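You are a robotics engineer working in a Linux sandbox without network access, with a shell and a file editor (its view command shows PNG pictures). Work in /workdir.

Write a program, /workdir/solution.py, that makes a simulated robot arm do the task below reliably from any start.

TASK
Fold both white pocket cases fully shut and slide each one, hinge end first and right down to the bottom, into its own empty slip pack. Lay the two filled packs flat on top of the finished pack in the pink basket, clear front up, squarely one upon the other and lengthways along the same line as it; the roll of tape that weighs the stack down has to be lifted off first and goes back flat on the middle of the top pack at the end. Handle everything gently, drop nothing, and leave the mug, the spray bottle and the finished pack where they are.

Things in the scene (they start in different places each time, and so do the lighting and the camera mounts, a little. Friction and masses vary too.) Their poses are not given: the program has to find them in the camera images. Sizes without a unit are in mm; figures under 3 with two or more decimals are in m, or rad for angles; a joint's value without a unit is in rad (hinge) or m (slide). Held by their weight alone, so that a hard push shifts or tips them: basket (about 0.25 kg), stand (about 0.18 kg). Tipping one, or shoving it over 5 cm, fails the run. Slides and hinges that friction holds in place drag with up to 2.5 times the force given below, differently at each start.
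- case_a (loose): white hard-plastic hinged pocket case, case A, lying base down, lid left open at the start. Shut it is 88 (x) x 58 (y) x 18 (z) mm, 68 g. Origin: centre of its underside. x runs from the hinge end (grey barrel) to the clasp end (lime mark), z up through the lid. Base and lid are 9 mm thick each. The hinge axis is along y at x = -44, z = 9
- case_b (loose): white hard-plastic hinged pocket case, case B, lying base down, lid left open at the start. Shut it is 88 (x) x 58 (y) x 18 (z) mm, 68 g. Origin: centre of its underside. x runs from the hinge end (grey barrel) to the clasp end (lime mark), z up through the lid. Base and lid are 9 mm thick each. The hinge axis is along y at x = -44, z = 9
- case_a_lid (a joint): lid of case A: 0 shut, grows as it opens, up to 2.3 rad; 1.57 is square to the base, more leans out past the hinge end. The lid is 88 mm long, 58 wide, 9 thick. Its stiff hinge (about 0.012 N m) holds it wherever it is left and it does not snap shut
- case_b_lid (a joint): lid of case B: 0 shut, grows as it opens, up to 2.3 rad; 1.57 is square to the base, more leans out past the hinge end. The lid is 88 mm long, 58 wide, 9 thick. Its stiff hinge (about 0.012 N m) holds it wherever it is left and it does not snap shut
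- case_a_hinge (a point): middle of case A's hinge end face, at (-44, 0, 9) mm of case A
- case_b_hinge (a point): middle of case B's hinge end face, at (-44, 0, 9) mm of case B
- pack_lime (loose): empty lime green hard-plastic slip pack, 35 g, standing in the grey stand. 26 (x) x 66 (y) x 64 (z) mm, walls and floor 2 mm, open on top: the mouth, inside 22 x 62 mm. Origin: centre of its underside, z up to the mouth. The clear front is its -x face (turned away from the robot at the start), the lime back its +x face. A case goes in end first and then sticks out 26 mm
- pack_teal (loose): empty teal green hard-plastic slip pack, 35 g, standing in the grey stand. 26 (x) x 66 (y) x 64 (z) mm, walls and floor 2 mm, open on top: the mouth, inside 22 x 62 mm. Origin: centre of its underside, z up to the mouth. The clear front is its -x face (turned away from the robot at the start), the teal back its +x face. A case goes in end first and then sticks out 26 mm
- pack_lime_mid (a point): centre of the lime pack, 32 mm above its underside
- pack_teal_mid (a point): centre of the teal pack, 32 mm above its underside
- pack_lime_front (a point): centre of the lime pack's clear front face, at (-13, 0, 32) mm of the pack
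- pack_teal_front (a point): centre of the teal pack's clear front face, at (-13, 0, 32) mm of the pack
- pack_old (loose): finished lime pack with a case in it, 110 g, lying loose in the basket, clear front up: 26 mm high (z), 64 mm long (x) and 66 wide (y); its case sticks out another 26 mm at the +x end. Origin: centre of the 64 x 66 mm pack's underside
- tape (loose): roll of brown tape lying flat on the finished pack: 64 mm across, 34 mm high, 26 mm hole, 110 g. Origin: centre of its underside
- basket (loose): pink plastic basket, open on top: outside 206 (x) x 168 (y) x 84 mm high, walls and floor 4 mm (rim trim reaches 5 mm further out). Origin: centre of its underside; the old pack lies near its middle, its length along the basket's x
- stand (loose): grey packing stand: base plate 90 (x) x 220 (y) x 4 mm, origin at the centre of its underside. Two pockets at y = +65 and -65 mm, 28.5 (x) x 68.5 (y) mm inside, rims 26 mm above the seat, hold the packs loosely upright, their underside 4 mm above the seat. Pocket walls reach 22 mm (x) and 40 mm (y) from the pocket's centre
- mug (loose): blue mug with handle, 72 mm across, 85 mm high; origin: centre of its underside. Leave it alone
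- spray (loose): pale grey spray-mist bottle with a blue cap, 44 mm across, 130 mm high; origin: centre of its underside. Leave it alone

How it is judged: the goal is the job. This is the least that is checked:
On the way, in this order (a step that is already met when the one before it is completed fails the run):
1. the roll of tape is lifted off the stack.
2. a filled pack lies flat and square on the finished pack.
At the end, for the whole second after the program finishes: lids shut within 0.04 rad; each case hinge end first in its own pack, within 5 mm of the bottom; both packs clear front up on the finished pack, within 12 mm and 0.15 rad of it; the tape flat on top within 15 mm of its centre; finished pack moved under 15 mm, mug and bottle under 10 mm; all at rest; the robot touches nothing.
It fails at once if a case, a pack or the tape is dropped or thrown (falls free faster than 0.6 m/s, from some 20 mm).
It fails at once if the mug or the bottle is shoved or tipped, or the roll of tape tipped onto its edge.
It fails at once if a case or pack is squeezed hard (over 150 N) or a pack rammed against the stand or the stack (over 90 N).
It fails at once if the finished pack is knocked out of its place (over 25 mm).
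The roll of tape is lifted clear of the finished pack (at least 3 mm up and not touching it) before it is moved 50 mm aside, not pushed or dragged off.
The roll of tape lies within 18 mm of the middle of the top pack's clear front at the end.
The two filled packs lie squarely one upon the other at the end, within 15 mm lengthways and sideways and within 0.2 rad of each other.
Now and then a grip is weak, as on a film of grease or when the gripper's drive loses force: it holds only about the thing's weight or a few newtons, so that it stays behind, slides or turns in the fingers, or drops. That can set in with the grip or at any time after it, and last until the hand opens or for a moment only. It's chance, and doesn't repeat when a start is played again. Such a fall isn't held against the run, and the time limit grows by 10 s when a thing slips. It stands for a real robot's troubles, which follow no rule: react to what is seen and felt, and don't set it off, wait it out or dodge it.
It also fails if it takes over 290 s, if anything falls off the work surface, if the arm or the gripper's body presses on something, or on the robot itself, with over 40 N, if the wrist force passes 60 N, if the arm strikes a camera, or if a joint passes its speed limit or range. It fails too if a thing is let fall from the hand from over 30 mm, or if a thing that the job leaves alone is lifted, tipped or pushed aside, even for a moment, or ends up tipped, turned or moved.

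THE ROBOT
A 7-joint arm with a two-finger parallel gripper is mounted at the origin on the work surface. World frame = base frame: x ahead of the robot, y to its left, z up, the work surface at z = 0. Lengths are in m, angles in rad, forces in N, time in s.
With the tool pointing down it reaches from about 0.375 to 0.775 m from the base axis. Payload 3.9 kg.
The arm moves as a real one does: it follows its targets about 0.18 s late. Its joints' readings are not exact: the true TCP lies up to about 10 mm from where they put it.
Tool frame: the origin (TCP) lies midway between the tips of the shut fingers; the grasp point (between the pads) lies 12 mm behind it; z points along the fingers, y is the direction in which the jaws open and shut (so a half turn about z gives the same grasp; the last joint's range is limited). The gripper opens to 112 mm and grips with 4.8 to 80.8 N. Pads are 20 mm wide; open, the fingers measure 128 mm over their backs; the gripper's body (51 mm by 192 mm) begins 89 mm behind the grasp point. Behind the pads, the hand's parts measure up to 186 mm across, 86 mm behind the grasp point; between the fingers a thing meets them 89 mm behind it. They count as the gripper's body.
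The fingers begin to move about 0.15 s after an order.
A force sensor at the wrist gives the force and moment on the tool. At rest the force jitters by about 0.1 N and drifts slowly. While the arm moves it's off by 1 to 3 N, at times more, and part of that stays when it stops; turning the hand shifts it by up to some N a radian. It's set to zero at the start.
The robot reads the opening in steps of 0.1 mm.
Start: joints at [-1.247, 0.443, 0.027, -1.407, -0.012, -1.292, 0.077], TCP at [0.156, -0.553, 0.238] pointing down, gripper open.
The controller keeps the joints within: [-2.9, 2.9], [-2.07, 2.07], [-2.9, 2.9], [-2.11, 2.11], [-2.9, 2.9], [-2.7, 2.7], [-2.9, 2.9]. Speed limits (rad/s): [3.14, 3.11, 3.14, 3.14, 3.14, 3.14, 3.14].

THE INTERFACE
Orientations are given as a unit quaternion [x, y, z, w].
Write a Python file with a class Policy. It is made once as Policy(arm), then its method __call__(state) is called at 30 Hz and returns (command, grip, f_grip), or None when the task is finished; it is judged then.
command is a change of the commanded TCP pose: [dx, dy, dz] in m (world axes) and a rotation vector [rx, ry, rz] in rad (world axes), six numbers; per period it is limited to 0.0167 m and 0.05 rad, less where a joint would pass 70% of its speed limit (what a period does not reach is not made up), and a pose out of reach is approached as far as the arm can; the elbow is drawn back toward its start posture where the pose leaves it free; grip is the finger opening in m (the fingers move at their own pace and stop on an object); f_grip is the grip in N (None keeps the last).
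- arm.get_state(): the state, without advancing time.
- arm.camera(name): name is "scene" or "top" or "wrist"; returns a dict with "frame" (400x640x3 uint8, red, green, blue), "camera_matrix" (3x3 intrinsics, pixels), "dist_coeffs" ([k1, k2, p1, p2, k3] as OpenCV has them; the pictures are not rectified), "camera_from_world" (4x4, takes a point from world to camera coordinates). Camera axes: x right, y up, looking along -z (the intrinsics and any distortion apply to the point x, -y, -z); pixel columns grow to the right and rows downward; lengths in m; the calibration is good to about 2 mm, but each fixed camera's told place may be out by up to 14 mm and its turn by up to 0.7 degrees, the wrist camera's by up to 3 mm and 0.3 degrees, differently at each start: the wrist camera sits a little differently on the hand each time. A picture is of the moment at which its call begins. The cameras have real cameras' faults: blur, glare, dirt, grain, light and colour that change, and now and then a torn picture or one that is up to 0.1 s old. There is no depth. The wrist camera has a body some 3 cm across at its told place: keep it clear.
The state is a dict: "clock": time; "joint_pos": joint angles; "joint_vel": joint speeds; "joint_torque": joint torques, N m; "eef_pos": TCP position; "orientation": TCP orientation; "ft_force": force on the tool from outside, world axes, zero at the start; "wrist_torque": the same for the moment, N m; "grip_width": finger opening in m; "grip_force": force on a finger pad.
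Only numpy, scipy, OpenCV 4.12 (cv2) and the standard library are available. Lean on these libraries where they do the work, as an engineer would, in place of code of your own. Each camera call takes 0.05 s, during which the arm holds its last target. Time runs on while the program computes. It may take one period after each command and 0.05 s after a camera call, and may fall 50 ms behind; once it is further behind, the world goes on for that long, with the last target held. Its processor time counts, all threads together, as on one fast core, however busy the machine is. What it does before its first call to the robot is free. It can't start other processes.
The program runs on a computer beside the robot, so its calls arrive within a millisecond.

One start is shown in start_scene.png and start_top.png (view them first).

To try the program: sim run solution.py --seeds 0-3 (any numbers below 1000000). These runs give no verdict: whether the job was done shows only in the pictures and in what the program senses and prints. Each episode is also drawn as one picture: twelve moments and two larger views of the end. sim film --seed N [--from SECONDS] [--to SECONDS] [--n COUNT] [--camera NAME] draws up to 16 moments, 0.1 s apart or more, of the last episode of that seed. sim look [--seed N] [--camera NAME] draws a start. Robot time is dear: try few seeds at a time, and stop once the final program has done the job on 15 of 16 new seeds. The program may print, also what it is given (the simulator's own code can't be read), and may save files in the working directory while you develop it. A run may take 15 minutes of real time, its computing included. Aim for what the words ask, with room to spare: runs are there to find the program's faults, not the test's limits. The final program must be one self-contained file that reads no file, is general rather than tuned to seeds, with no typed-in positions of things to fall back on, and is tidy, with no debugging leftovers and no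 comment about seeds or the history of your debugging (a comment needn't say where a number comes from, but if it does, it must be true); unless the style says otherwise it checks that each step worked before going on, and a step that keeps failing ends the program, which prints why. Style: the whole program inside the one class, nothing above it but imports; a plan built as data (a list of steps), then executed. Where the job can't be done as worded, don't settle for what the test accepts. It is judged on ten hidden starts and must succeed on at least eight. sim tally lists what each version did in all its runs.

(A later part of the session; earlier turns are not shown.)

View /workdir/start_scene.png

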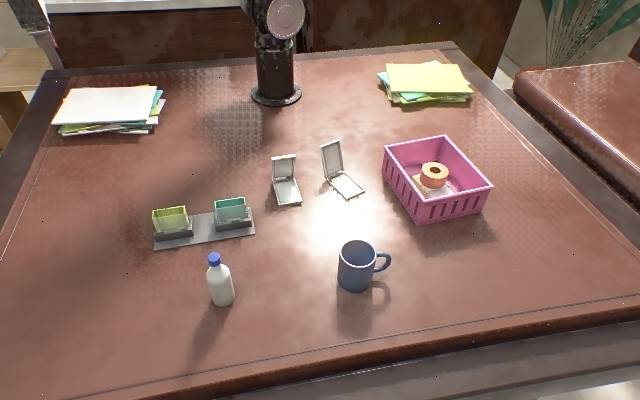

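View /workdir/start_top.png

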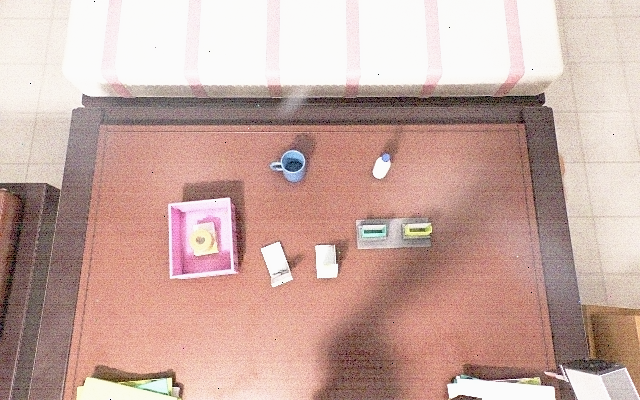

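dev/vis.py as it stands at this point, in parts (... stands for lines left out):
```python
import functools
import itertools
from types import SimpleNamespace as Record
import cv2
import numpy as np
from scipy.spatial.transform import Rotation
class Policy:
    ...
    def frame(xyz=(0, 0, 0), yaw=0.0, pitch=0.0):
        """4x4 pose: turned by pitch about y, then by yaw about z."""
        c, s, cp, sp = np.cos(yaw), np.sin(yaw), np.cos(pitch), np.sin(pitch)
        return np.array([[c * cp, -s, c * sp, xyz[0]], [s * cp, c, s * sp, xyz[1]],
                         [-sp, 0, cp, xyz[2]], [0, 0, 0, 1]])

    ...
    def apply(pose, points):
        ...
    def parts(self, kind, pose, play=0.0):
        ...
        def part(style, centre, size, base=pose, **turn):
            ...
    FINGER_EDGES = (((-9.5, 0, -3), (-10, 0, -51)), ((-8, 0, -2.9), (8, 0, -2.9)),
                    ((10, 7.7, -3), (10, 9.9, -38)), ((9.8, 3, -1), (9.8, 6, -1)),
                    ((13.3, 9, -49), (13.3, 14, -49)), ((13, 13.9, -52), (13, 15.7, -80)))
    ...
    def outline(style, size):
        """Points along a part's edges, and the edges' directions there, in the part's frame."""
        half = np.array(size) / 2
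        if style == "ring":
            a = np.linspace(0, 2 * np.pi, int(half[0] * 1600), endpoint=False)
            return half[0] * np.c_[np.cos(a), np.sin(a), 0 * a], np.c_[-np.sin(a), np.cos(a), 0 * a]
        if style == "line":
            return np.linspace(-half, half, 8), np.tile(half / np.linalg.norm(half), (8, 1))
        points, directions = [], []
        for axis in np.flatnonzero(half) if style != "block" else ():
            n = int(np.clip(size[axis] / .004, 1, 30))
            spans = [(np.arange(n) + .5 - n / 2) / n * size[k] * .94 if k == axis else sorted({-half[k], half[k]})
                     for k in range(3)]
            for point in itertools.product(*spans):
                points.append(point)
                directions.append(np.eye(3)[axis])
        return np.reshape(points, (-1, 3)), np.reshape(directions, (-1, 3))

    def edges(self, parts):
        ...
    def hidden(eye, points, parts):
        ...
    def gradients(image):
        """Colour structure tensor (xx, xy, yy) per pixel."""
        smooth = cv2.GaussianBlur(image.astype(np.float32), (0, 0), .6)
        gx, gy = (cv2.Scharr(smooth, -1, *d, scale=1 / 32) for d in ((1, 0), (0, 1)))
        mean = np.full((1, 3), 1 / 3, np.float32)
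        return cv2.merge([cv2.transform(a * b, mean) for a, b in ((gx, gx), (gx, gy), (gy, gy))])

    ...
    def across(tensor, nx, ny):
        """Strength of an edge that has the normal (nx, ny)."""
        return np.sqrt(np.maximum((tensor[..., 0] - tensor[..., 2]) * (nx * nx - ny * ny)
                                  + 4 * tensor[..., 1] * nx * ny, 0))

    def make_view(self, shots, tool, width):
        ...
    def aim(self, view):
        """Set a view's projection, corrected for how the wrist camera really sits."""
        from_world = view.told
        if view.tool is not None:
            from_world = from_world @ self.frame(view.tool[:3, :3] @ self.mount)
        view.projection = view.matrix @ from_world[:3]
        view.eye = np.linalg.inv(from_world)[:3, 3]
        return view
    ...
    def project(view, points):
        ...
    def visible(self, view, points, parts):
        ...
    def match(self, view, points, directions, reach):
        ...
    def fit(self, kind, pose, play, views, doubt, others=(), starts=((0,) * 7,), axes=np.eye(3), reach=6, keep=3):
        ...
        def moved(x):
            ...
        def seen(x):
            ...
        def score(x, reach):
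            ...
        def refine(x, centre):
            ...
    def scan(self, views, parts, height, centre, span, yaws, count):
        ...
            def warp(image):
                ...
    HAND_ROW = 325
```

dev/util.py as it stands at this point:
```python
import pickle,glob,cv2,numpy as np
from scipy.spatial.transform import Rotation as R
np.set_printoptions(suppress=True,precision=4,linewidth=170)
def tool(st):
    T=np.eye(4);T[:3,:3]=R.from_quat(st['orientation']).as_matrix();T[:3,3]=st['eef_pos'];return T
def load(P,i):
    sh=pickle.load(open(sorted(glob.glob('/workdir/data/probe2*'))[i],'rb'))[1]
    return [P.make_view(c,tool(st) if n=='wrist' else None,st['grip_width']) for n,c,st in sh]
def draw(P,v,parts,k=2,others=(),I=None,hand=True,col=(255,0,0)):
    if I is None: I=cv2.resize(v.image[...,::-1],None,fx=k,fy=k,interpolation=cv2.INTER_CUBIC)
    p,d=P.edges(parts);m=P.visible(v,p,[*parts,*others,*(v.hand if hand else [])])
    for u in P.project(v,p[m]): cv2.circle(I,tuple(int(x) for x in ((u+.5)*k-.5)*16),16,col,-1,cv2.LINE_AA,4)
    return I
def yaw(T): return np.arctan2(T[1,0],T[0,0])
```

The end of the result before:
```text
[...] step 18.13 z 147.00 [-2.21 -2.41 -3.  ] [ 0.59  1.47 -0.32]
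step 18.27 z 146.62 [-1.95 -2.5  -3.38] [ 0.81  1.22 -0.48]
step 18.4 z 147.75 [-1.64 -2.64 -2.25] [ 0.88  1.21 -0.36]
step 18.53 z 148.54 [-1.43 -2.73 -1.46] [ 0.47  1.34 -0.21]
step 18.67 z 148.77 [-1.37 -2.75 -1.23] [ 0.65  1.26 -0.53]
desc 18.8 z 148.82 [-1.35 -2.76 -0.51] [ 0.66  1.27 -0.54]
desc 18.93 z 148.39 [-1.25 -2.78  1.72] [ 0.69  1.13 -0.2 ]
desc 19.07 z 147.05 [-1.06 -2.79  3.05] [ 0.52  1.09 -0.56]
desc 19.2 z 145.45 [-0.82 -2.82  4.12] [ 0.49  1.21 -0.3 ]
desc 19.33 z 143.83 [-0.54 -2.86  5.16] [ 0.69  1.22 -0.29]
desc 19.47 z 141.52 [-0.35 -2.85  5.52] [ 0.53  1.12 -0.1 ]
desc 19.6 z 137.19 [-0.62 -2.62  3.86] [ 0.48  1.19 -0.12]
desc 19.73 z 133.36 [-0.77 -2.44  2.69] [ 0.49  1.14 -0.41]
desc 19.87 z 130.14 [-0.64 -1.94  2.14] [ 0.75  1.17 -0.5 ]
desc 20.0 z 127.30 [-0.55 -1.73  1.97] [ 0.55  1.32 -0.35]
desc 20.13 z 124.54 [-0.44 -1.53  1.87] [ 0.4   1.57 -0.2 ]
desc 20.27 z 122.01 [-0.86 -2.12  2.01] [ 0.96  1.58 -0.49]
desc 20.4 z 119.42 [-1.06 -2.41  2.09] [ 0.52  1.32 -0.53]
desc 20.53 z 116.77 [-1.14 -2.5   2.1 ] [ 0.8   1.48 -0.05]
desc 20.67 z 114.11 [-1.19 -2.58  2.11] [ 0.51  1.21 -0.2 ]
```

```bash
cd /workdir; cat > solution.py <<'EOF'
import functools
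import itertools
from types import SimpleNamespace as Record

import cv2
import numpy as np
from scipy.spatial.transform import Rotation


class Policy:
    """Shuts two cases, slides them into their packs and stacks the packs in the basket.

    Things are found by fitting their edges to wrist-camera pictures. The arm cannot
    point level at the stand, so each quarter turn (case flat to upright, pack upright
    to flat) is shared between a slight lean at the stand and a steep lean at a free
    place on the table, the "bench", where the thing is also regripped from above.

    An "aim" is a hand pose [x, y, z, yaw, tilt]. At yaw 0 the wrist camera is on the
    +x side; a positive tilt leans the hand over towards the camera's side.
    """

    class Setback(Exception):
        """A step did not work out."""

    STAND_TILT = np.radians(25)
    BENCH_TILT = STAND_TILT - np.pi / 2
    BENCH_HEADING = np.radians(105)     # from the radial direction; keeps the wrist joints in range
    SHOULDER, HAND_LENGTH = np.array([0, 0, .277]), .351
    WRIST_REACH = (.445, .81)           # shoulder to wrist, short of the elbow's limits
    WORK_AREA = ((.52, 0), (.22, .52))  # centre and half size of the table in front of the robot
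    HAND_ROW = 325                      # the gripper's body fills the wrist picture below this row
    GRIP, LID_GRIP = 30., 8.
    BUMP, TOUCH = 18., 2.5
    TRIES = 4
    WIDTH = {"open case": .058, "case": .058, "filled pack": .066, "tape": .064}
    # Edges of one finger that the wrist camera sees, in mm in the tool frame, y from the pad's face.
    FINGER_EDGES = (((-9.5, 0, -3), (-10, 0, -51)), ((-8, 0, -2.9), (8, 0, -2.9)),
                    ((10, 7.7, -3), (10, 9.9, -38)), ((9.8, 3, -1), (9.8, 6, -1)),
                    ((13.3, 9, -49), (13.3, 14, -49)), ((13, 13.9, -52), (13, 15.7, -80)))

    def __init__(self, arm):
        self.arm = arm
        self.state = arm.get_state()
        self.target = self.aim_of(self.measured_tool())
        self.sent, self.trim = self.target.copy(), np.zeros(6)
        self.opening, self.squeeze = .112, self.GRIP
        self.force_at_rest = np.zeros(3)
        self.mount = np.zeros(3)
        self.floor = 0.
        self.things, self.cases, self.packs, self.stacked = {}, [], [], []
        self.held = self.bench = None
        self.job = self.execute(self.make_plan())

    def __call__(self, state):
        self.state = state
        if not next(self.job, False):
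            return None
        turn = self.tool(self.target)[:3, :3] @ self.tool(self.sent)[:3, :3].T
        command = np.r_[(self.target - self.sent)[:3], Rotation.from_matrix(turn).as_rotvec()] + self.trim
        self.sent, self.trim = self.target.copy(), np.zeros(6)
        return command, self.opening, self.squeeze

    # -------------------------------------------------------------------- plan

    def make_plan(self):
        """The steps: name, action, its arguments, and the step to go back to if it fails."""
        plan = [("survey the table", self.survey, (), None),
                ("lift the tape off", self.park_tape, (), None),
                ("find the finished pack", self.find_stack, (), None)]
        for n in (0, 1):
            shut, lay = f"shut case {n + 1}", f"lay pack {n + 1} flat"
            plan += [(shut, self.shut_case, (n,), None),
                     (f"put case {n + 1} on the bench", self.bench_case, (n,), shut),
                     (f"slide case {n + 1} into its pack", self.fill_pack, (n,), shut),
                     (lay, self.lay_pack, (n,), None),
                     (f"stack pack {n + 1}", self.stack_pack, (n,), lay)]
        return plan + [("put the tape back", self.return_tape, (), None)]

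    def execute(self, plan):
        names = [step[0] for step in plan]
        failures = dict.fromkeys(names, 0)
        index, shaken = 0, False
        while index < len(plan):
            name, action, arguments, back_to = plan[index]
            try:
                if shaken:
                    yield from self.recover()
                    shaken = False
                yield from action(*arguments)
                print(f"{self.state['clock']:6.1f} s  done: {name}")
                index += 1
            except self.Setback as setback:
                failures[name] += 1
                print(f"{self.state['clock']:6.1f} s  could not {name}: {setback}")
                if failures[name] >= self.TRIES:
                    print(f"Giving up: '{name}' failed {self.TRIES} times.")
                    return
                index, shaken = names.index(back_to or name), True

    # ------------------------------------------------------------------- steps

    def survey(self):
        """Sweep the wrist camera over the work area, calibrate it on the fingers and find everything."""
        fixed = [self.look(name) for name in ("top", "scene")]
        (x, y), (_, half) = self.WORK_AREA
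        views = []
        for side in np.linspace(-.55, .55, 4) * (1 if self.target[1] < y else -1):
            yield from self.glide([x, y + side * half, .21, 0, 0])
            yield from self.settle()
            views.append(self.look())
        self.calibrate(views)
        self.things = {}
        self.find_furniture(views)
        self.find_bystanders(fixed)
        self.bench = self.choose_bench()

    def park_tape(self):
        yield from self.locate("tape")
        tape = self.things["tape"]
        basket = self.things["basket"].pose
        if np.linalg.norm((tape.pose - basket)[:2, 3]) > .15:
            return
        place = self.frame((*self.choose_parking(), self.floor + .017), self.yaw_of(tape.pose))
        yield from self.pick_from_above("tape", place)
        yield from self.put_down(place)
        yield from self.locate("tape")

    def find_stack(self):
        yield from self.locate("finished pack", spread=.006)
        self.stacked = ["finished pack"]

    def shut_case(self, n):
        """Swing the lid forward by its edges, which holds the hinge in place, then press it home."""
        name = self.cases[n]
        case = self.things[name]
        yield from self.locate(name)
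        for _ in range(3):
            if case.kind == "open case" and case.play > 1.35:
                yield from self.swing_lid(name)
                yield from self.locate(name, lid=.3)
        if case.kind == "open case":
            if case.play > 1.35:
                raise self.Setback("the lid stays open")
            yield from self.press_lid(name)
            yield from self.locate(name, spread=.006)

    def bench_case(self, n):
        name = self.cases[n]
        place = self.bench @ self.frame((.044, 0, .009), np.pi)
        yield from self.pick_from_above(name, place)
        yield from self.put_down(place)

    def fill_pack(self, n):
        name, pack = self.cases[n], self.things[self.packs[n]]
        case = self.things[name]

        def grip():
            point = self.apply(case.pose, (.044 - .018, 0, -.009 + .0115))
            return self.aim_at(point, self.yaw_of(case.pose) + np.pi, self.BENCH_TILT)

        self.opening = .084
        yield from self.travel(grip() + (0, 0, .03, 0, 0))
        yield from self.settle()
        self.refit(name, [self.look()], spread=.004)
        yield from self.take(name, grip())

        def over_mouth(gap):
            mouth = self.frame(self.apply(pack.pose, (0, 0, .064 + .044 + gap)), self.yaw_of(pack.pose))
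            return self.carrying_to(mouth @ self.frame(yaw=np.pi, pitch=-np.pi / 2))

        yield from self.carry(lambda: over_mouth(.034))
        for gap in (.034, .005):
            yield from self.glide(over_mouth(gap), .08)
            yield from self.settle(.0006)
            view = self.look()
            self.check_grasp(view, steady=True)
            self.refit_pack(self.packs[n], view)
        for offset in ((0, 0), (0, 0), (.0025, 0), (-.0025, 0), (0, .0025), (0, -.0025)):
            yield from self.glide(over_mouth(.003) + (*offset, 0, 0, 0), .05)
            yield from self.settle(.0004)
            if not (yield from self.lower(.011, .007)):
                break
            print("rim", self.state["eef_pos"][2] - over_mouth(0)[2])
            yield from self.glide(self.target + (0, 0, .003, 0, 0))
            yield from self.settle()
            view = self.look()
            self.check_grasp(view, steady=True)
            self.refit_pack(self.packs[n], view)
        else:
            raise self.Setback("the case keeps landing on the pack's rim")
        bottom = over_mouth(-.062)[2]
        if (yield from self.lower(self.target[2] - bottom - .005, .03, 8.)):
            raise self.Setback("the case sticks in the pack")
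        yield from self.lower(.010, .007, 4.)
        print("bottom", self.state["eef_pos"][2] - bottom)
        yield from self.release()
        del self.things[name]
        pack.kind = "filled pack"
        pack.pose = pack.pose @ self.frame((0, 0, .032), np.pi, -np.pi / 2)
        self.refit(self.packs[n], [self.look()], spread=.002)

    def lay_pack(self, n):
        name = self.packs[n]
        pack = self.things[name]
        front = pack.pose[:3, 2]
        grip = self.aim_at(self.apply(pack.pose, (.001, 0, 0)), np.arctan2(front[1], front[0]), self.STAND_TILT)
        yield from self.take(name, grip)
        yield from self.put_down(self.bench @ self.frame((.04, 0, .013), np.pi))

    def stack_pack(self, n):
        name = self.packs[n]
        below = self.things[self.stacked[-1]].pose
        place = below @ self.frame((0, 0, .026))
        yield from self.locate(name)
        yield from self.pick_from_above(name, place)
        yield from self.put_down(place)
        yield from self.locate(name)
        off = np.linalg.inv(place) @ self.things[name].pose
        print("stack off", off[:3, 3], self.yaw_of(off), self.things[name].play)
        if np.linalg.norm(off[:3, 3]) > .007 or abs(self.yaw_of(off)) > .07:
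            raise self.Setback("it does not lie squarely on the stack")
        self.stacked.append(name)

    def return_tape(self):
        place = self.things[self.stacked[-1]].pose @ self.frame((0, 0, .030))
        yield from self.locate("tape")
        yield from self.pick_from_above("tape", place)
        yield from self.put_down(place)
        yield from self.locate("tape")
        off = (self.things["tape"].pose - place)[:3, 3]
        print("tape off", off)
        if np.linalg.norm(off) > .008:
            raise self.Setback("it does not lie on the middle of the top pack")

    def recover(self):
        raise self.Setback("no recovery")
        yield

    # ---------------------------------------------------------------- handling

    def swing_lid(self, name):
        case = self.things[name]
        hinge, yaw, angle = case.pose @ self.frame((-.044, 0, .009)), self.yaw_of(case.pose), case.play

        def aim(tilt, turned):
            lid = hinge @ self.frame(pitch=turned - angle)
            pad = self.aim_at(self.apply(lid, (.066, 0, .0045)), yaw, tilt + turned)
            pad[:3] += .012 * self.tool(pad)[:3, 2]
            return pad

        def usable(aim):
            return self.reachable(aim) and self.clearance([aim], ignore=name) > .008

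        swings = [(sum(1 for _ in itertools.takewhile(usable, (aim(tilt, t) for t in np.arange(0, 1.11, .1)))),
                   -abs(tilt), tilt) for tilt in np.arange(-.3, .41, .1)]
        steps, _, tilt = max(swings)
        turn = min(.1 * (steps - 1), angle - .7)
        if turn < .25:
            raise self.Setback("there is no room to swing the lid")
        self.opening = .08
        yield from self.travel(aim(tilt, 0) + (0, 0, .04, 0, 0))
        yield from self.take(name, aim(tilt, 0), self.LID_GRIP)
        yield from self.follow(lambda u: aim(tilt, u * turn), .5 + turn / .8)
        yield from self.settle()
        yield from self.release()
        case.play = angle - turn
        yield from self.glide(self.target - np.r_[.04 * self.tool(self.target)[:3, 2], 0, 0] + (0, 0, .01, 0, 0))

    def press_lid(self, name):
        case = self.things[name]
        hinge, yaw = case.pose @ self.frame((-.044, 0, .009)), self.yaw_of(case.pose)

        def aim(angle, gap=0.):
            corner = self.apply(hinge @ self.frame(pitch=-angle), (.072, 0, .009 + gap))
            return self.aim_at(corner - .010 * case.pose[:3, 0], yaw, 0)

        start = max(case.play, .08)
        self.opening = .016
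        yield from self.travel(aim(start, .014) + (0, 0, .02, 0, 0))
        yield from self.glide(aim(start, .014))
        yield from self.follow(lambda u: aim(start + (.07 - start) * u, .014 * max(0., 1 - 4 * u)), .6 + start)
        yield from self.settle()
        pressed = yield from self.lower(.012, .007, 4.)
        height = self.state["eef_pos"][2] - case.pose[2, 3]
        print("lid height", height, self.floor, case.pose[2, 3])
        yield from self.glide(self.target + (0, 0, .02, 0, 0))
        if not pressed or height > .025:
            raise self.Setback("the lid did not go right down")
        case.kind, case.pose, case.play = "case", case.pose @ self.frame((0, 0, .009)), 0.
        case.pose[2, 3] = self.state_floor = height + case.pose[2, 3] - .018

    def pick_from_above(self, name, place):
        """Grip a flat thing across its width, over its centre of mass, ready to be put at place."""
        thing = self.things[name]
        point = {"case": (0, 0, -.0055), "filled pack": (.008, 0, -.008), "tape": (0, 0, -.011)}[thing.kind]
        grip = self.aim_at(self.apply(thing.pose, point), self.yaw_of(thing.pose), 0)
        self.opening = self.WIDTH[thing.kind] + .024
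        yield from self.travel(grip + (0, 0, .035, 0, 0))
        yield from self.take(name, grip)

    def take(self, name, grip, force=GRIP):
        """Move the open fingers onto a thing and close them."""
        thing = self.things[name]
        width = self.WIDTH[thing.kind]
        if self.target[2] > grip[2] + .025:
            yield from self.glide(grip + (0, 0, .025, 0, 0))
            yield from self.settle(.0015)
        yield from self.glide(grip, .06, guard=8.)
        yield from self.settle(.001)
        self.opening, self.squeeze = width - .012, force
        yield from self.wait_for_fingers()
        if abs(self.state["grip_width"] - width) > .004:
            raise self.Setback(f"the fingers closed to {1000 * self.state['grip_width']:.0f} mm on the {thing.kind}")
        grasp = np.linalg.inv(self.measured_tool()) @ thing.pose
        across = np.sign(grasp[1, 1]) * np.eye(3)[1]
        grasp[:3, :3] = Rotation.align_vectors([across], [grasp[:3, 1]])[0].as_matrix() @ grasp[:3, :3]
        grasp[1, 3] = 0
        self.held = Record(name=name, grasp=grasp, width=self.state["grip_width"])

    def release(self):
        thing = self.things[self.held.name]
        if thing.kind != "open case":
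            thing.pose = self.measured_tool() @ self.held.grasp
        self.held, self.opening = None, self.WIDTH[thing.kind] + .02
        yield from self.wait_for_fingers()

    def carrying_to(self, pose):
        return self.aim_of(pose @ np.linalg.inv(self.held.grasp))

    def carry(self, goal):
        """Lift the held thing, see that it came along, and take it to the aim that goal() returns."""
        height, _ = self.route(goal())
        yield from self.glide([*self.target[:2], height, *self.target[3:]])
        yield from self.settle()
        self.check_grasp(self.look())
        yield from self.travel(goal())

    def put_down(self, place):
        yield from self.carry(lambda: self.carrying_to(place) + (0, 0, .016, 0, 0))
        yield from self.settle(.0015)
        self.check_grasp(self.look())
        yield from self.glide(self.carrying_to(place) + (0, 0, .004, 0, 0), .04, guard=8.)
        yield from self.settle(.001)
        name = self.held.name
        hit = yield from self.lower(.009, .007)
        print("put", name, hit, self.state["eef_pos"][2] - self.carrying_to(place)[2])
        yield from self.release()
        yield from self.glide(self.target + (0, 0, .035, 0, 0))

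    def check_grasp(self, view, steady=False):
        """Measure how the held thing sits in the fingers."""
        thing = self.things[self.held.name]
        pose = view.tool @ self.held.grasp
        found = self.fit(thing.kind, [(pose, thing.play)], [view], (.001, .001, .001, 0, .01, .004, 0),
                         axes=view.tool[:3, :3], reach=4)
        grasp = np.linalg.inv(view.tool) @ found.pose
        print("grasp", self.held.name, ((grasp - self.held.grasp)[:3, 3] * 1000).round(1), cv2.Rodrigues(grasp[:3, :3] @ self.held.grasp[:3, :3].T)[0].ravel().round(3), round(found.share, 2))
        if found.share < .3:
            raise self.Setback(f"the {thing.kind} is not where it was gripped")
        if thing.kind != "tape":
            self.held.grasp = grasp

    # ------------------------------------------------------------------ motion

    def tick(self, guard=BUMP):
        """Let one period pass; stop if the hand runs into something or loses what it holds."""
        yield True
        force = self.state["ft_force"] - self.force_at_rest
        if np.linalg.norm(force) > guard:
            yield from self.back_off(force)
            raise self.Setback(f"the hand met {np.linalg.norm(force):.0f} N")
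        if self.held and self.state["grip_width"] < self.held.width - .005:
            self.things[self.held.name].pose = self.measured_tool() @ self.held.grasp
            name, self.held = self.held.name, None
            raise self.Setback(f"{name} slipped out of the fingers")

    def back_off(self, force):
        goal = np.r_[self.state["eef_pos"] + .003 * force / np.linalg.norm(force), self.target[3:]]
        for _ in range(12):
            self.target = self.target + np.clip(goal - self.target, -.009, .009)
            yield True

    def follow(self, path, seconds, guard=BUMP):
        """Run along path(0..1), starting and stopping smoothly."""
        for u in np.linspace(0, 1, int(seconds * 30) + 2)[1:]:
            self.target = path(u - np.sin(2 * np.pi * u) / (2 * np.pi) * .5 - .5 * (u - u * u * (3 - 2 * u)))
            yield from self.tick(guard)

    @staticmethod
    def between(start, goal, u, bow=0.):
        """Aim part way from start to goal, swinging round the base and drawn towards it by bow."""
        (r0, a0), (r1, a1) = ((np.hypot(*p[:2]), np.arctan2(p[1], p[0])) for p in (start, goal))
        r, a = r0 + (r1 - r0) * u - bow * np.sin(np.pi * u), a0 + (a1 - a0) * u
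        return np.r_[r * np.cos(a), r * np.sin(a), (start + (goal - start) * u)[2:]]

    def glide(self, goal, speed=.22, bow=0., guard=BUMP):
        start, goal = self.target.copy(), np.array(goal, float)
        distance, turn = np.linalg.norm((goal - start)[:3]) + bow, np.linalg.norm((goal - start)[3:])
        care = .75 if self.held else 1.
        if distance > .0002 or turn > .002:
            seconds = max(distance / speed, turn / .8, np.sqrt(distance / .2), np.sqrt(turn / .8)) / care
            yield from self.follow(lambda u: self.between(start, goal, u, bow), seconds, guard)

    def route(self, goal):
        """The lowest height, and the bow, at which the way to goal is free."""
        lowest = max(self.target[2], goal[2])
        for height in lowest + np.arange(0, .2, .01):
            ends = [np.r_[p[:2], height, p[3:]] for p in (self.target, goal)]
            if np.linalg.norm(ends[1] - ends[0]) < .02:
                return height, 0.
            for bow in (0., .04, .08):
                aims = [self.between(*ends, u, bow) for u in np.linspace(0, 1, 16)]
                if (not bow or all(map(self.reachable, aims))) and self.clearance(aims) > .012:
                    return height, bow
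        raise self.Setback("there is no free way for the hand")

    def travel(self, goal):
        height, bow = self.route(goal)
        yield from self.glide([*self.target[:2], height, *self.target[3:]])
        yield from self.glide([*goal[:2], height, *goal[3:]], bow=bow)
        yield from self.glide(goal, .15)

    def settle(self, tolerance=None):
        """Wait for the arm to stop; with a tolerance, steer out the error that it is left with."""
        for _ in range(4):
            trail = []
            while len(trail) < 7 or (np.linalg.norm(trail[-1] - trail[-4]) > .0004 and len(trail) < 30):
                yield from self.tick()
                trail.append(np.array(self.state["eef_pos"]))
            want, have = self.tool(self.target), self.measured_tool()
            error = np.r_[(want - have)[:3, 3], Rotation.from_matrix(want[:3, :3] @ have[:3, :3].T).as_rotvec()]
            size = max(np.linalg.norm(error[:3]), np.linalg.norm(error[3:]) / 10)
            if size < (tolerance or .004):
                break
            self.trim += error * min(1., .004 / size)
        if np.linalg.norm(self.state["ft_force"] - self.force_at_rest) < 4:
            self.force_at_rest = np.array(self.state["ft_force"])

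    def lower(self, distance, speed, force=TOUCH):
        """Go straight down until the hand feels support; tells whether it did."""
        start, bottom = self.force_at_rest[2], self.target[2] - distance
        lag = 7
        while lag:
            lag -= self.target[2] <= bottom
            self.target[2] = max(bottom, self.target[2] - speed / 30)
            self.trim[:2] += .05 * (self.target[:2] - self.state["eef_pos"][:2])
            yield from self.tick()
            if self.state["ft_force"][2] - start > force:
                self.target[2] = self.state["eef_pos"][2]
                for _ in range(5):
                    yield from self.tick(2 * self.BUMP)
                return True
        return False

    def wait_for_fingers(self):
        widths = []
        while len(widths) < 12 or (abs(widths[-1] - widths[-4]) > .0002 and len(widths) < 60):
            yield from self.tick()
            widths.append(self.state["grip_width"])

    # ------------------------------------------------------------ free places

    def reachable(self, aim):
        wrist = self.apply(self.tool(aim), (0, 0, -self.HAND_LENGTH))
        return self.WRIST_REACH[0] < np.linalg.norm(wrist - self.SHOULDER) < self.WRIST_REACH[1]

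    def surroundings(self, *ignore):
        return [part for name, thing in self.things.items()
                if name not in ignore and not (self.held and name == self.held.name)
                for part in self.parts(thing.kind, thing.pose, thing.play)]

    def hand_points(self):
        """Points on the hand and on what it holds, in the tool frame."""
        opening = self.held.width if self.held else max(self.opening, self.state["grip_width"])
        points = self.edges(self.parts("hand outline", np.eye(4), opening))[0][::5]
        if self.held:
            thing = self.things[self.held.name]
            points = np.vstack([points, self.edges(self.parts(thing.kind, self.held.grasp, thing.play))[0][::3]])
        return points

    def clearance(self, aims, ignore=None):
        """Least distance of the hand and its load, at any of the aims, from the table and the things on it."""
        local = self.hand_points()
        points = np.vstack([self.apply(self.tool(aim), local) for aim in aims])
        return min(points[:, 2].min() - self.floor, self.distance(points, self.surroundings(ignore)))

    @staticmethod
    def distance(points, parts):
        points, least = points[points[:, 2] < .2], np.inf
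        for style, pose, size in parts:
            if style in ("box", "block") and len(points):
                outside = np.maximum(np.abs((points - pose[:3, 3]) @ pose[:3, :3]) - np.array(size) / 2, 0)
                least = min(least, np.einsum("ij,ij->i", outside, outside).min())
        return np.sqrt(least)

    def choose_bench(self):
        """A free place near the stand with room for the leaning hand; its x is the way the hand points."""
        hand, others = self.hand_points(), self.surroundings()
        load = self.edges(self.parts("filled pack", self.frame((.04, 0, .013), np.pi)))[0][::5]
        leaning = self.apply(self.tool([.02, 0, .012, 0, self.BENCH_TILT]), hand)
        points = np.vstack([load, leaning, self.apply(self.tool([.04, 0, .004, np.pi, 0]), hand)])
        places = [self.frame((r * np.cos(a), r * np.sin(a), self.floor), a + self.BENCH_HEADING)
                  for r in (.49, .52, .55) for a in np.arange(-1, 1.01, .04)]
        for place in sorted(places, key=lambda p: np.linalg.norm((p - self.things["stand"].pose)[:2, 3])):
            if self.distance(self.apply(place, points), others) > .035:
                return place
        raise self.Setback("there is no free place to regrip things")

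    def choose_parking(self):
        """A free place for the tape, near the basket and out of the way of the cases and the bench."""
        (x, y), (dx, dy) = self.WORK_AREA
        busy = np.array([self.things[name].pose[:2, 3] for name in self.cases] + [self.bench[:2, 3]])
        spots = itertools.product(np.arange(x - dx, x + dx, .02), np.arange(y - dy, y + dy, .02))
        others = self.surroundings("tape")
        for spot in sorted(spots, key=lambda p: np.linalg.norm(p - self.things["basket"].pose[:2, 3])):
            if (self.reachable([*spot, self.floor, 0, 0]) and np.linalg.norm(busy - spot, axis=1).min() > .22
                    and self.distance(np.array([[*spot, .03]]), others) > .085):
                return spot
        raise self.Setback("there is no free place for the tape")

    # ---------------------------------------------------------- finding things

    def calibrate(self, views):
        """Find how the wrist camera really sits on the hand from where it sees the fingers."""
        shifts = []
        for view in views:
            starts = [(view.tool @ self.frame((x, y, 0)), view.width)
                      for x, y in itertools.product((-.0025, 0, .0025), repeat=2)]
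            found = self.fit("fingers", starts, [view], (.002, .002, .002, 0, 0, 0, 0), reach=4)
            shifts.append((np.linalg.inv(view.tool) @ found.pose)[:3, 3])
        self.mount = self.mount + np.median(shifts, 0)
        for view in views:
            self.mount_view(view)

    def find_furniture(self, views):
        def find(name, kind, outline, height, area=self.WORK_AREA, origin=0., plays=(0.,), turns=(0,), alone=True):
            starts = []
            for x, y, yaw in self.scan(views, outline, self.floor + height, *area):
                if not alone or all(np.linalg.norm(t.pose[:2, 3] - (x, y)) > room[t.kind]
                                    for t in self.things.values() if t.kind in room):
                    starts.append([(self.frame((x, y, self.floor + origin), yaw + turn), play)
                                   for turn in turns for play in plays])
            doubt = (.01, .01, .003 if self.things else .01, 0, 0, .1 * (kind != "tape"), .3 * (len(plays) > 1))
            fits = [self.fit(kind, s, views, doubt, self.surroundings()) for s in starts[:2]]
            found = max(fits, key=lambda f: f.evidence, default=None)
            if not found or found.share < .3:
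                raise self.Setback(f"the {name} is not to be seen")
            self.things[name] = found
            return found.pose

        room = {"stand": .12, "basket": .13, "open case": .06}
        self.floor = 0.
        stand = find("stand", "stand", [("loop", (.09, .22, 0))], .004)
        self.floor = stand[2, 3]
        basket = find("basket", "basket", [("loop", (.216, .178, 0))], .082)
        find("tape", "tape", [("ring", (.064, .064, 0)), ("ring", (.026, .026, 0))], .064,
             (basket[:2, 3], (.06, .06)), origin=.047, alone=False)
        self.things["tape"].pose[:3, :3] = basket[:3, :3]
        others = self.surroundings()
        self.things["finished pack"] = self.fit(
            "filled pack", [(basket @ self.frame((x, y, .017), yaw), 0.) for yaw in (0, np.pi)
                            for x, y in itertools.product(np.arange(-.018, .02, .006), repeat=2)],
            [min(views, key=lambda v: abs(v.eye[1] - basket[1, 3]))], (.01, .01, .002, 0, 0, .1, 0), others, keep=5)
        for name, y in (("left pack", .065), ("right pack", -.065)):
            self.things[name] = self.fit("pack", [(stand @ self.frame((0, y, .004), np.pi), 0.)], views,
                                         (.002, .002, .002, 0, 0, .03, 0), others, reach=4)
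        for name in ("case A", "case B"):
            find(name, "open case", [("loop", (.088, .058, 0))], .009,
                 plays=np.arange(.9, 2.35, .1), turns=(0, np.pi))
        self.cases = sorted(("case A", "case B"), key=lambda c: np.linalg.norm((self.things[c].pose - stand)[:2, 3]))
        self.packs = ["right pack", "left pack"]

    def find_bystanders(self, views):
        """The mug and the bottle's cap are the blue patches on which both fixed cameras agree."""
        for kind, height, areas in (("mug", .06, (.0015, .02)), ("bottle", .12, (.0002, .0015))):
            plane = np.array([[.003, 0, .2], [0, .003, -.6], [0, 0, height], [0, 0, 1]])
            patches = []
            for view in views:
                red, green, blue = cv2.split(cv2.GaussianBlur(cv2.warpPerspective(
                    view.image, view.projection @ plane, (250, 400), flags=cv2.WARP_INVERSE_MAP), (0, 0), 1) + 10.)
                mask = (blue > 1.18 * red) & (blue > 1.05 * green)
                _, _, stats, centres = cv2.connectedComponentsWithStats(mask.astype(np.uint8))
                patches.append([plane[:2] @ (*c, 1) for c, s in zip(centres[1:], stats[1:])
                                if areas[0] < s[cv2.CC_STAT_AREA] * .003 ** 2 < areas[1]])
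            pairs = [(np.linalg.norm(a - b), *(a + b) / 2) for a, b in itertools.product(*patches)
                     if self.distance(np.array([[*(a + b) / 2, .01]]), self.surroundings()) > .02]
            if pairs and min(pairs)[0] < .06:
                self.things[kind] = Record(kind=kind, pose=self.frame((*min(pairs)[1:], self.floor)), play=0.)

    def locate(self, name, spread=.004, lid=0.):
        """Look at a thing from just above and bring its pose up to date."""
        thing = self.things[name]
        top = self.edges(self.parts(thing.kind, thing.pose, thing.play))[0][:, 2].max()
        self.opening = max(self.opening, .088)
        views = []
        for shift in ((-.015, 0, .035), (-.015, .05, .06), (-.015, -.05, .06)):
            turn = self.frame(thing.pose[:3, 3], self.yaw_of(thing.pose))
            yield from self.travel(self.aim_at((*self.apply(turn, shift)[:2], top + shift[2]), self.yaw_of(turn), 0))
            yield from self.settle()
            yield from self.wait_until_open()
            views.append(self.look())
            try:
                return self.refit(name, views, spread, lid)
            except self.Setback:
                pass
        raise self.Setback(f"{name} is not where it should be")

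    def wait_until_open(self):
        for _ in range(45):
            if abs(self.state["grip_width"] - self.opening) < .002:
                break
            yield from self.tick()

    def refit(self, name, views, spread, lid=0.):
        thing = self.things[name]
        starts = [(self.frame((x, y, 0)) @ thing.pose, thing.play + turn)
                  for x, y in itertools.product((-spread, 0, spread), repeat=2) for turn in {-lid, -lid / 2, 0, lid / 2, lid}]
        play = {"open case": .2, "filled pack": .002}.get(thing.kind, 0)
        found = self.fit(thing.kind, starts, views, (.01, .01, .0015, 0, 0, .1 * (thing.kind != "tape"), play),
                         self.surroundings(name))
        print("refit", name, ((found.pose - thing.pose)[:3, 3] * 1000).round(1), round(self.yaw_of(found.pose) - self.yaw_of(thing.pose), 3), round(found.play, 4), round(found.share, 2))
        if found.share < .4:
            raise self.Setback(f"{name} is not where it should be")
        self.things[name].pose, self.things[name].play = found.pose, found.play

    def refit_pack(self, name, view):
        """Measure an empty pack; the larger stand gives the better height."""
        stand, pack = self.things["stand"], self.things[name]
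        load = self.parts("case", view.tool @ self.held.grasp)
        found = self.fit("stand", [(stand.pose, 0.)], [view], (.004, .004, .002, 0, 0, .02, 0),
                         self.surroundings("stand") + load, reach=5)
        start = found.pose @ np.linalg.inv(stand.pose) @ pack.pose
        start[2, 3] = found.pose[2, 3] + .004
        stand.pose = found.pose
        found2 = self.fit("pack", [(self.frame((x, y, 0)) @ start, 0.) for x, y in itertools.product((-.0015, 0, .0015), repeat=2)],
                          [view], (.002, .002, .0003, 0, 0, .03, 0), self.surroundings(name) + load, reach=3)
        print("pack", ((found2.pose - pack.pose)[:3, 3] * 1000).round(1), round(self.yaw_of(found2.pose) - self.yaw_of(pack.pose), 3), round(found.share, 2), round(found2.share, 2))
        if found2.share < .3:
            raise self.Setback(f"the {name} is not where it should be")
        pack.pose = found2.pose

    # ------------------------------------------------------------------ vision

    def look(self, camera="wrist"):
        state = self.arm.get_state()
        shots = [self.arm.camera(camera) for _ in range(3)]
        self.state = self.arm.get_state()
        return self.make_view(shots, state if camera == "wrist" else None)

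    def make_view(self, shots, state):
        """Median of three pictures (against grain and tears), rectified, with its edge strengths."""
        a, b, c = (shot["frame"] for shot in shots)
        matrix = np.array(shots[1]["camera_matrix"], float)
        image = cv2.undistort(np.maximum(np.minimum(a, b), np.minimum(np.maximum(a, b), c)),
                              matrix, np.array(shots[1]["dist_coeffs"], float))
        tensor = self.gradients(image)
        grain = float(np.sqrt(np.median(tensor[::4, ::4, 0] + tensor[::4, ::4, 2])))
        view = Record(image=image, tensor=tensor, faint=max(1.5, 2.5 * grain), matrix=matrix, tool=None, hand=[],
                      told=np.diag([1., -1, -1, 1]) @ shots[0]["camera_from_world"])
        if state is not None:
            view.tool, view.width = self.measured_tool(state), state["grip_width"]
            view.hand = self.parts("hand", view.tool, view.width)
        return self.mount_view(view)

    def mount_view(self, view):
        """Set a view's projection, corrected for how the wrist camera really sits."""
        from_world = view.told if view.tool is None else view.told @ self.frame(view.tool[:3, :3] @ self.mount)
        view.projection, view.eye = view.matrix @ from_world[:3], np.linalg.inv(from_world)[:3, 3]
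        return view

    @staticmethod
    def gradients(image):
        """Colour structure tensor (xx, xy, yy) per pixel."""
        smooth = cv2.GaussianBlur(image.astype(np.float32), (0, 0), .6)
        gx, gy = (cv2.Scharr(smooth, -1, *d, scale=1 / 32) for d in ((1, 0), (0, 1)))
        mean = np.full((1, 3), 1 / 3, np.float32)
        return cv2.merge([cv2.transform(a * b, mean) for a, b in ((gx, gx), (gx, gy), (gy, gy))])

    @staticmethod
    def across(tensor, nx, ny):
        """Strength of an edge that has the normal (nx, ny)."""
        return np.sqrt(np.maximum((tensor[..., 0] - tensor[..., 2]) * (nx * nx - ny * ny)
                                  + 4 * tensor[..., 1] * nx * ny, 0))

    @staticmethod
    def project(view, points):
        uvw = points @ view.projection[:, :3].T + view.projection[:, 3]
        return uvw[..., :2] / np.maximum(uvw[..., 2:], 1e-3)

    def visible(self, view, points, parts):
        """Which points are in the picture with no solid part in front of them."""
        pixels = self.project(view, points)
        seen = ((pixels > 8) & (pixels < np.array(view.image.shape[1::-1]) - 8)).all(1)
        solids = [(pose, size) for style, pose, size in parts if style in ("box", "block")]
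        if solids:
            poses = np.array([pose for pose, _ in solids])
            half = np.array([size for _, size in solids])[:, None] / 2 - .0002
            start = (view.eye - poses[:, None, :3, 3]) @ poses[:, :3, :3]
            ray = (points[seen] - view.eye) @ poses[:, :3, :3] + 1e-12
            a, b = (-half - start) / ray, (half - start) / ray
            enter, leave = np.minimum(a, b).max(2), np.maximum(a, b).min(2)
            seen[seen] = ~((enter < leave) & (enter < 1) & (leave > 0)).any(0)
        return seen

    def match(self, view, points, directions, reach):
        """For each model point: its normal in the picture, how far along it an edge lies, and that edge's weight."""
        pixels = self.project(view, points)
        along = self.project(view, points + .001 * directions) - pixels
        normals = along[:, ::-1] * (1, -1) / (np.linalg.norm(along, axis=1)[:, None] + 1e-9)
        steps = np.arange(-reach - 1, reach + 1.1, .5)
        grid = (pixels[:, None] + steps[:, None] * normals[:, None]).astype(np.float32)
        profile = self.across(cv2.remap(view.tensor, grid, None, cv2.INTER_LINEAR), normals[:, :1], normals[:, 1:])
        left, mid, right = profile[:, :-4], profile[:, 2:-2], profile[:, 4:]
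        peak = (mid >= profile[:, 1:-3]) & (mid > profile[:, 3:-1]) & (mid > view.faint)
        offsets = steps[2:-2] + np.clip((right - left) / np.maximum(4 * mid - 2 * left - 2 * right, 1e-6), -.6, .6)
        pick = np.arange(len(points)), (peak * np.sqrt(mid) * np.exp(-(offsets / (reach + .5)) ** 2)).argmax(1)
        return normals, offsets[pick], peak[pick] * mid[pick] / (mid[pick] + 3 * view.faint)

    def fit(self, kind, starts, views, doubt, others=(), axes=np.eye(3), reach=6, keep=3):
        """Fit a thing's edges to the views, from the most promising of the (pose, play) starts.

        doubt holds the standard deviations of shift (3) and turn (3) along axes, and of the play.
        The result tells the share of the visible edges that was found, and the evidence they add up to.
        """
        doubt = np.array(doubt, float)
        free = np.flatnonzero(doubt)

        def moved(start, x):
            pose = start[0].copy()
            pose[:3, :3] = cv2.Rodrigues(axes @ x[3:6])[0] @ pose[:3, :3]
            pose[:3, 3] += axes @ x[:3]
            return pose, start[1] + x[6]

        def model(place):
            parts = self.parts(kind, *place)
            points, directions = self.edges(parts)
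            masks = [(v, self.visible(v, points, [*parts, *others, *(v.hand if kind != "fingers" else ())]))
                     for v in views]
            return points, directions, [(v, mask) for v, mask in masks if mask.sum() > 8]

        def rate(place, slack):
            points, directions, masks = model(place)
            matches = [self.match(v, points[m], directions[m], slack)[1:] for v, m in masks]
            offsets, weights = np.hstack([np.zeros((2, 10)), *map(np.array, matches)])
            return Record(kind=kind, pose=place[0], play=place[1], share=np.mean(weights > 0),
                          evidence=np.sum(weights * np.exp(-(offsets / slack) ** 2 / 2) - .15))

        def refine(start):
            x = np.zeros(7)
            for slack in (reach, reach, (reach + 3) / 2, 3, 2, 2, 1.5):
                if slack >= 3:
                    masks = model(moved(start, x))[2]
                points, directions = self.edges(self.parts(kind, *moved(start, x)))
                nudged = np.array([self.edges(self.parts(kind, *moved(start, x + 1e-4 * np.eye(7)[k])))[0]
                                   for k in free])
                hessian, pull = np.diag(doubt[free] ** -2), -x[free] / doubt[free] ** 2
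                for view, mask in masks:
                    normals, offsets, weights = self.match(view, points[mask], directions[mask], slack)
                    slopes = ((self.project(view, nudged[:, mask]) - self.project(view, points[mask]))
                              * normals).sum(2) / 1e-4
                    weights = weights / (1 + (2 * offsets / slack) ** 2) / 2
                    hessian, pull = hessian + (slopes * weights) @ slopes.T, pull + slopes @ (weights * offsets)
                x[free] += np.linalg.solve(hessian, pull)
            return rate(moved(start, x), 1)

        if len(starts) > keep:
            starts = sorted(starts, key=lambda start: -rate(start, reach / 2).evidence)[:keep]
        return max(map(refine, starts), key=lambda found: found.evidence)

    def scan(self, views, outline, height, centre, span, yaws=np.radians(np.arange(-90, 90, 5))):
        """The likeliest places (x, y, yaw) of a level outline at a known height, in a window of the table."""
        cell, bins = .002, 12
        points, directions = self.edges([(style, np.eye(4), size) for style, size in outline])
        pad = int(np.linalg.norm(points, axis=1).max() / cell) + 2
        w, h = (2 * np.array(span) / cell).astype(int)
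        corner = np.array(centre) - span - pad * cell
        plane = np.array([[cell, 0, corner[0]], [0, cell, corner[1]], [0, 0, height], [0, 0, 1]])
        maps, cover = np.zeros((bins, h + 2 * pad, w + 2 * pad), np.float32), .3
        for view in views:
            clear = np.zeros(view.image.shape[:2], np.float32)
            clear[8:self.HAND_ROW, 8:-8] = 1
            clear, image = (cv2.warpPerspective(picture, view.projection @ plane, maps.shape[:0:-1],
                                                flags=cv2.INTER_LINEAR | cv2.WARP_INVERSE_MAP)
                            for picture in (clear, cv2.GaussianBlur(view.image, (0, 0), .7)))
            tensor, cover = self.gradients(image), cover + clear
            for k in range(bins):
                edge = self.across(tensor, -float(np.sin(k * np.pi / bins)), float(np.cos(k * np.pi / bins))) ** 2
                maps[k] += clear * cv2.dilate(edge / (edge + 16 * view.faint ** 2), np.ones((3, 3)))
        maps = (maps - .5 * maps.mean(0)) / cover
        best, best_yaw = np.zeros((h, w), np.float32), np.zeros((h, w))
        for yaw in yaws:
            spots = np.rint(self.apply(self.frame(yaw=yaw), points)[:, :2] / cell).astype(int) + pad
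            slopes = np.rint((np.arctan2(directions[:, 1], directions[:, 0]) + yaw) * bins / np.pi).astype(int)
            total = sum(maps[k % bins, j:j + h, i:i + w] for (i, j), k in zip(spots, slopes))
            best_yaw[total > best], best = yaw, np.maximum(best, total)
        rows, cols = np.nonzero((best == cv2.dilate(best, np.ones((11, 11)))) & (best > 0))
        return [(*(corner + cell * (np.array([cols[k], rows[k]]) + pad)), best_yaw[rows[k], cols[k]])
                for k in np.argsort(-best[rows, cols])[:20]]

    # ---------------------------------------------------------------- geometry

    def parts(self, kind, pose, play=0.):
        """A thing as a list of (style, pose of the part's centre, size); the figures here are in mm.

        A "box" has edges and is solid, a "block" is only solid, "loop", "ring" and "line" are bare edges.
        play is a lid's angle, how far a case is short of its pack's bottom, or the fingers' opening.
        """
        def part(style, centre, size, base=pose, yaw=0.):
            return style, base @ self.frame(np.array(centre) / 1000, yaw), tuple(v / 1000 for v in size)

        match kind:
            case "open case":
                hinge = pose @ self.frame((-.044, 0, .009), pitch=-play)
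                return [part("box", (0, 0, 4.5), (88, 58, 9)), part("loop", (0, 0, 9), (82, 52, 0)),
                        part("box", (44, 0, 4.5), (88, 58, 9), hinge)]
            case "case":
                return [part("box", (0, 0, 0), (88, 58, 18))]
            case "pack":
                return [part("box", (0, 0, 32), (26, 66, 64)), part("loop", (0, 0, 64), (22, 62, 0))]
            case "filled pack":
                return [part("box", (0, 0, 0), (64, 66, 26)), part("box", (14 + 1000 * play, 0, -1), (88, 58, 18))]
            case "tape":
                return [part("ring", (0, 0, z), (d, d, 0)) for z, d in ((17, 64), (17, 26), (-17, 64))] + [
                    part("block", (0, 0, 0), (58, 24, 34), yaw=k * np.pi / 4) for k in range(4)]
            case "stand":
                return [part("box", (0, 0, 2), (90, 220, 4))] + [part("box", (0, y, 15), (44, 80, 22))
                                                                 for y in (-65, 65)]
            case "basket":
                return [part("loop", (0, 0, 82), (216, 178, 0))] + [
                    part("block", (s * x, s * y, 42), size) for s in (-1, 1)
                    for x, y, size in ((102, 0, (6, 168, 84)), (0, 83, (206, 6, 84)))]
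            case "mug":
                return [part("block", (0, 0, 43), (100, 100, 86))]
            case "bottle":
                return [part("block", (0, 0, 65), (70, 70, 130))]
            case "hand" | "hand outline":
                style = "block" if kind == "hand" else "box"
                fingers = [part(style, (0, s * (500 * play + y), z), size) for s in (-1, 1)
                           for y, z, size in ((4.5, -29, (20, 9, 58)), (11, -75, (27, 14, 52)))]
                if kind == "hand":
                    return fingers + [part(style, (0, 0, -140), (47, 192, 78))]
                return fingers + [part(style, (0, 0, -149), (51, 192, 102)), part(style, (80, 15, -192), (34, 34, 34))]
            case "fingers":
                ends = np.array([np.array(edge) * (1, s, 1) + (0, s * 500 * play, 0)
                                 for s in (-1, 1) for edge in self.FINGER_EDGES])
                return [part("line", (a + b) / 2, np.round(b - a, 3)) for a, b in ends]

    @staticmethod
    @functools.cache
    def outline(style, size):
        """Points along a part's edges, and the edges' directions there, in the part's frame."""
        half = np.array(size) / 2
        if style == "ring":
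            a = np.linspace(0, 2 * np.pi, int(half[0] * 1600), endpoint=False)
            return half[0] * np.c_[np.cos(a), np.sin(a), 0 * a], np.c_[-np.sin(a), np.cos(a), 0 * a]
        if style == "line":
            return np.linspace(-half, half, 8), np.tile(half / np.linalg.norm(half), (8, 1))
        points, directions = [], []
        for axis in np.flatnonzero(half) if style != "block" else ():
            spans = [sorted({-h, h}) for h in half]
            spans[axis] = .94 * half[axis] * np.linspace(-1, 1, 2 * int(np.clip(size[axis] / .004, 1, 30)) + 1)[1::2]
            points += itertools.product(*spans)
            directions += [np.eye(3)[axis]] * (len(points) - len(directions))
        return np.reshape(points, (-1, 3)), np.reshape(directions, (-1, 3))

    def edges(self, parts):
        lines = [(pose, *self.outline(style, size)) for style, pose, size in parts]
        return (np.vstack([self.apply(pose, points) for pose, points, _ in lines]),
                np.vstack([directions @ pose[:3, :3].T for pose, _, directions in lines]))

    @staticmethod
    def frame(xyz=(0, 0, 0), yaw=0., pitch=0.):
        """4x4 pose: turned by pitch about y, then by yaw about z."""
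        c, s, cp, sp = np.cos(yaw), np.sin(yaw), np.cos(pitch), np.sin(pitch)
        return np.array([[c * cp, -s, c * sp, xyz[0]], [s * cp, c, s * sp, xyz[1]], [-sp, 0, cp, xyz[2]], [0, 0, 0, 1]])

    @staticmethod
    def apply(pose, points):
        return np.asarray(points, float) @ pose[:3, :3].T + pose[:3, 3]

    @staticmethod
    def yaw_of(pose):
        return np.arctan2(-pose[0, 1], pose[1, 1])

    def tool(self, aim):
        return self.frame(aim[:3], aim[3], aim[4]) * (1, -1, -1, 1)

    def measured_tool(self, state=None):
        state = state or self.state
        pose = self.frame(state["eef_pos"])
        pose[:3, :3] = Rotation.from_quat(state["orientation"]).as_matrix()
        return pose

    @staticmethod
    def aim_at(point, yaw, tilt):
        """An aim whose yaw is wound to within half a turn of the arm's bearing, as the last joint needs."""
        bearing = np.arctan2(point[1], point[0])
        return np.array([*point, bearing + (yaw - bearing + np.pi) % (2 * np.pi) - np.pi, tilt])

    def aim_of(self, tool):
        yaw = self.yaw_of(-tool)
        return self.aim_at(tool[:3, 3], yaw, np.arctan2(-tool[:2, 2] @ (np.cos(yaw), np.sin(yaw)), -tool[2, 2]))
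EOF
cat > dev/t4.py <<'EOF'
import sys,time; sys.path.insert(0,'dev'); sys.path.insert(0,'.')
from solution import *; from util import *
f=lambda t:'(%.1f %.1f %.1f yaw %.3f play %.2f sh %.2f ev %.0f)'%(*t.pose[:3,3]*1000,yaw(t.pose),t.play,getattr(t,'share',0),getattr(t,'evidence',0))
ims=[]
for i in range(10):
    sh=pickle.load(open(sorted(glob.glob('/workdir/data/probe2*'))[i],'rb'))[1]
    P=Policy(Record(get_state=lambda:sh[0][2]));t=time.time()
    V=[P.make_view(c,st if n=='wrist' else None) for n,c,st in sh]
    P.calibrate(V[3:7]);P.find_furniture(V[3:7]);P.find_bystanders(V[:2]);P.bench=P.choose_bench()
    print(i,P.mount*1000,'bench',P.bench[:2,3],np.array(P.choose_parking()),round(time.time()-t,2))
    for n,t in P.things.items():
        if 'pack' not in n or 'fin' in n: print('   ',n,f(t))
    parts=P.surroundings()
    ims.append(np.hstack([draw(P,V[4],parts,2)[100:660,:700],draw(P,V[6],parts,2)[0:560,300:1280]]))
cv2.imwrite('m1.png',np.vstack([ims[k] for k in (1,5,7)]))
EOF
python3 --version; python3 dev/t4.py
```

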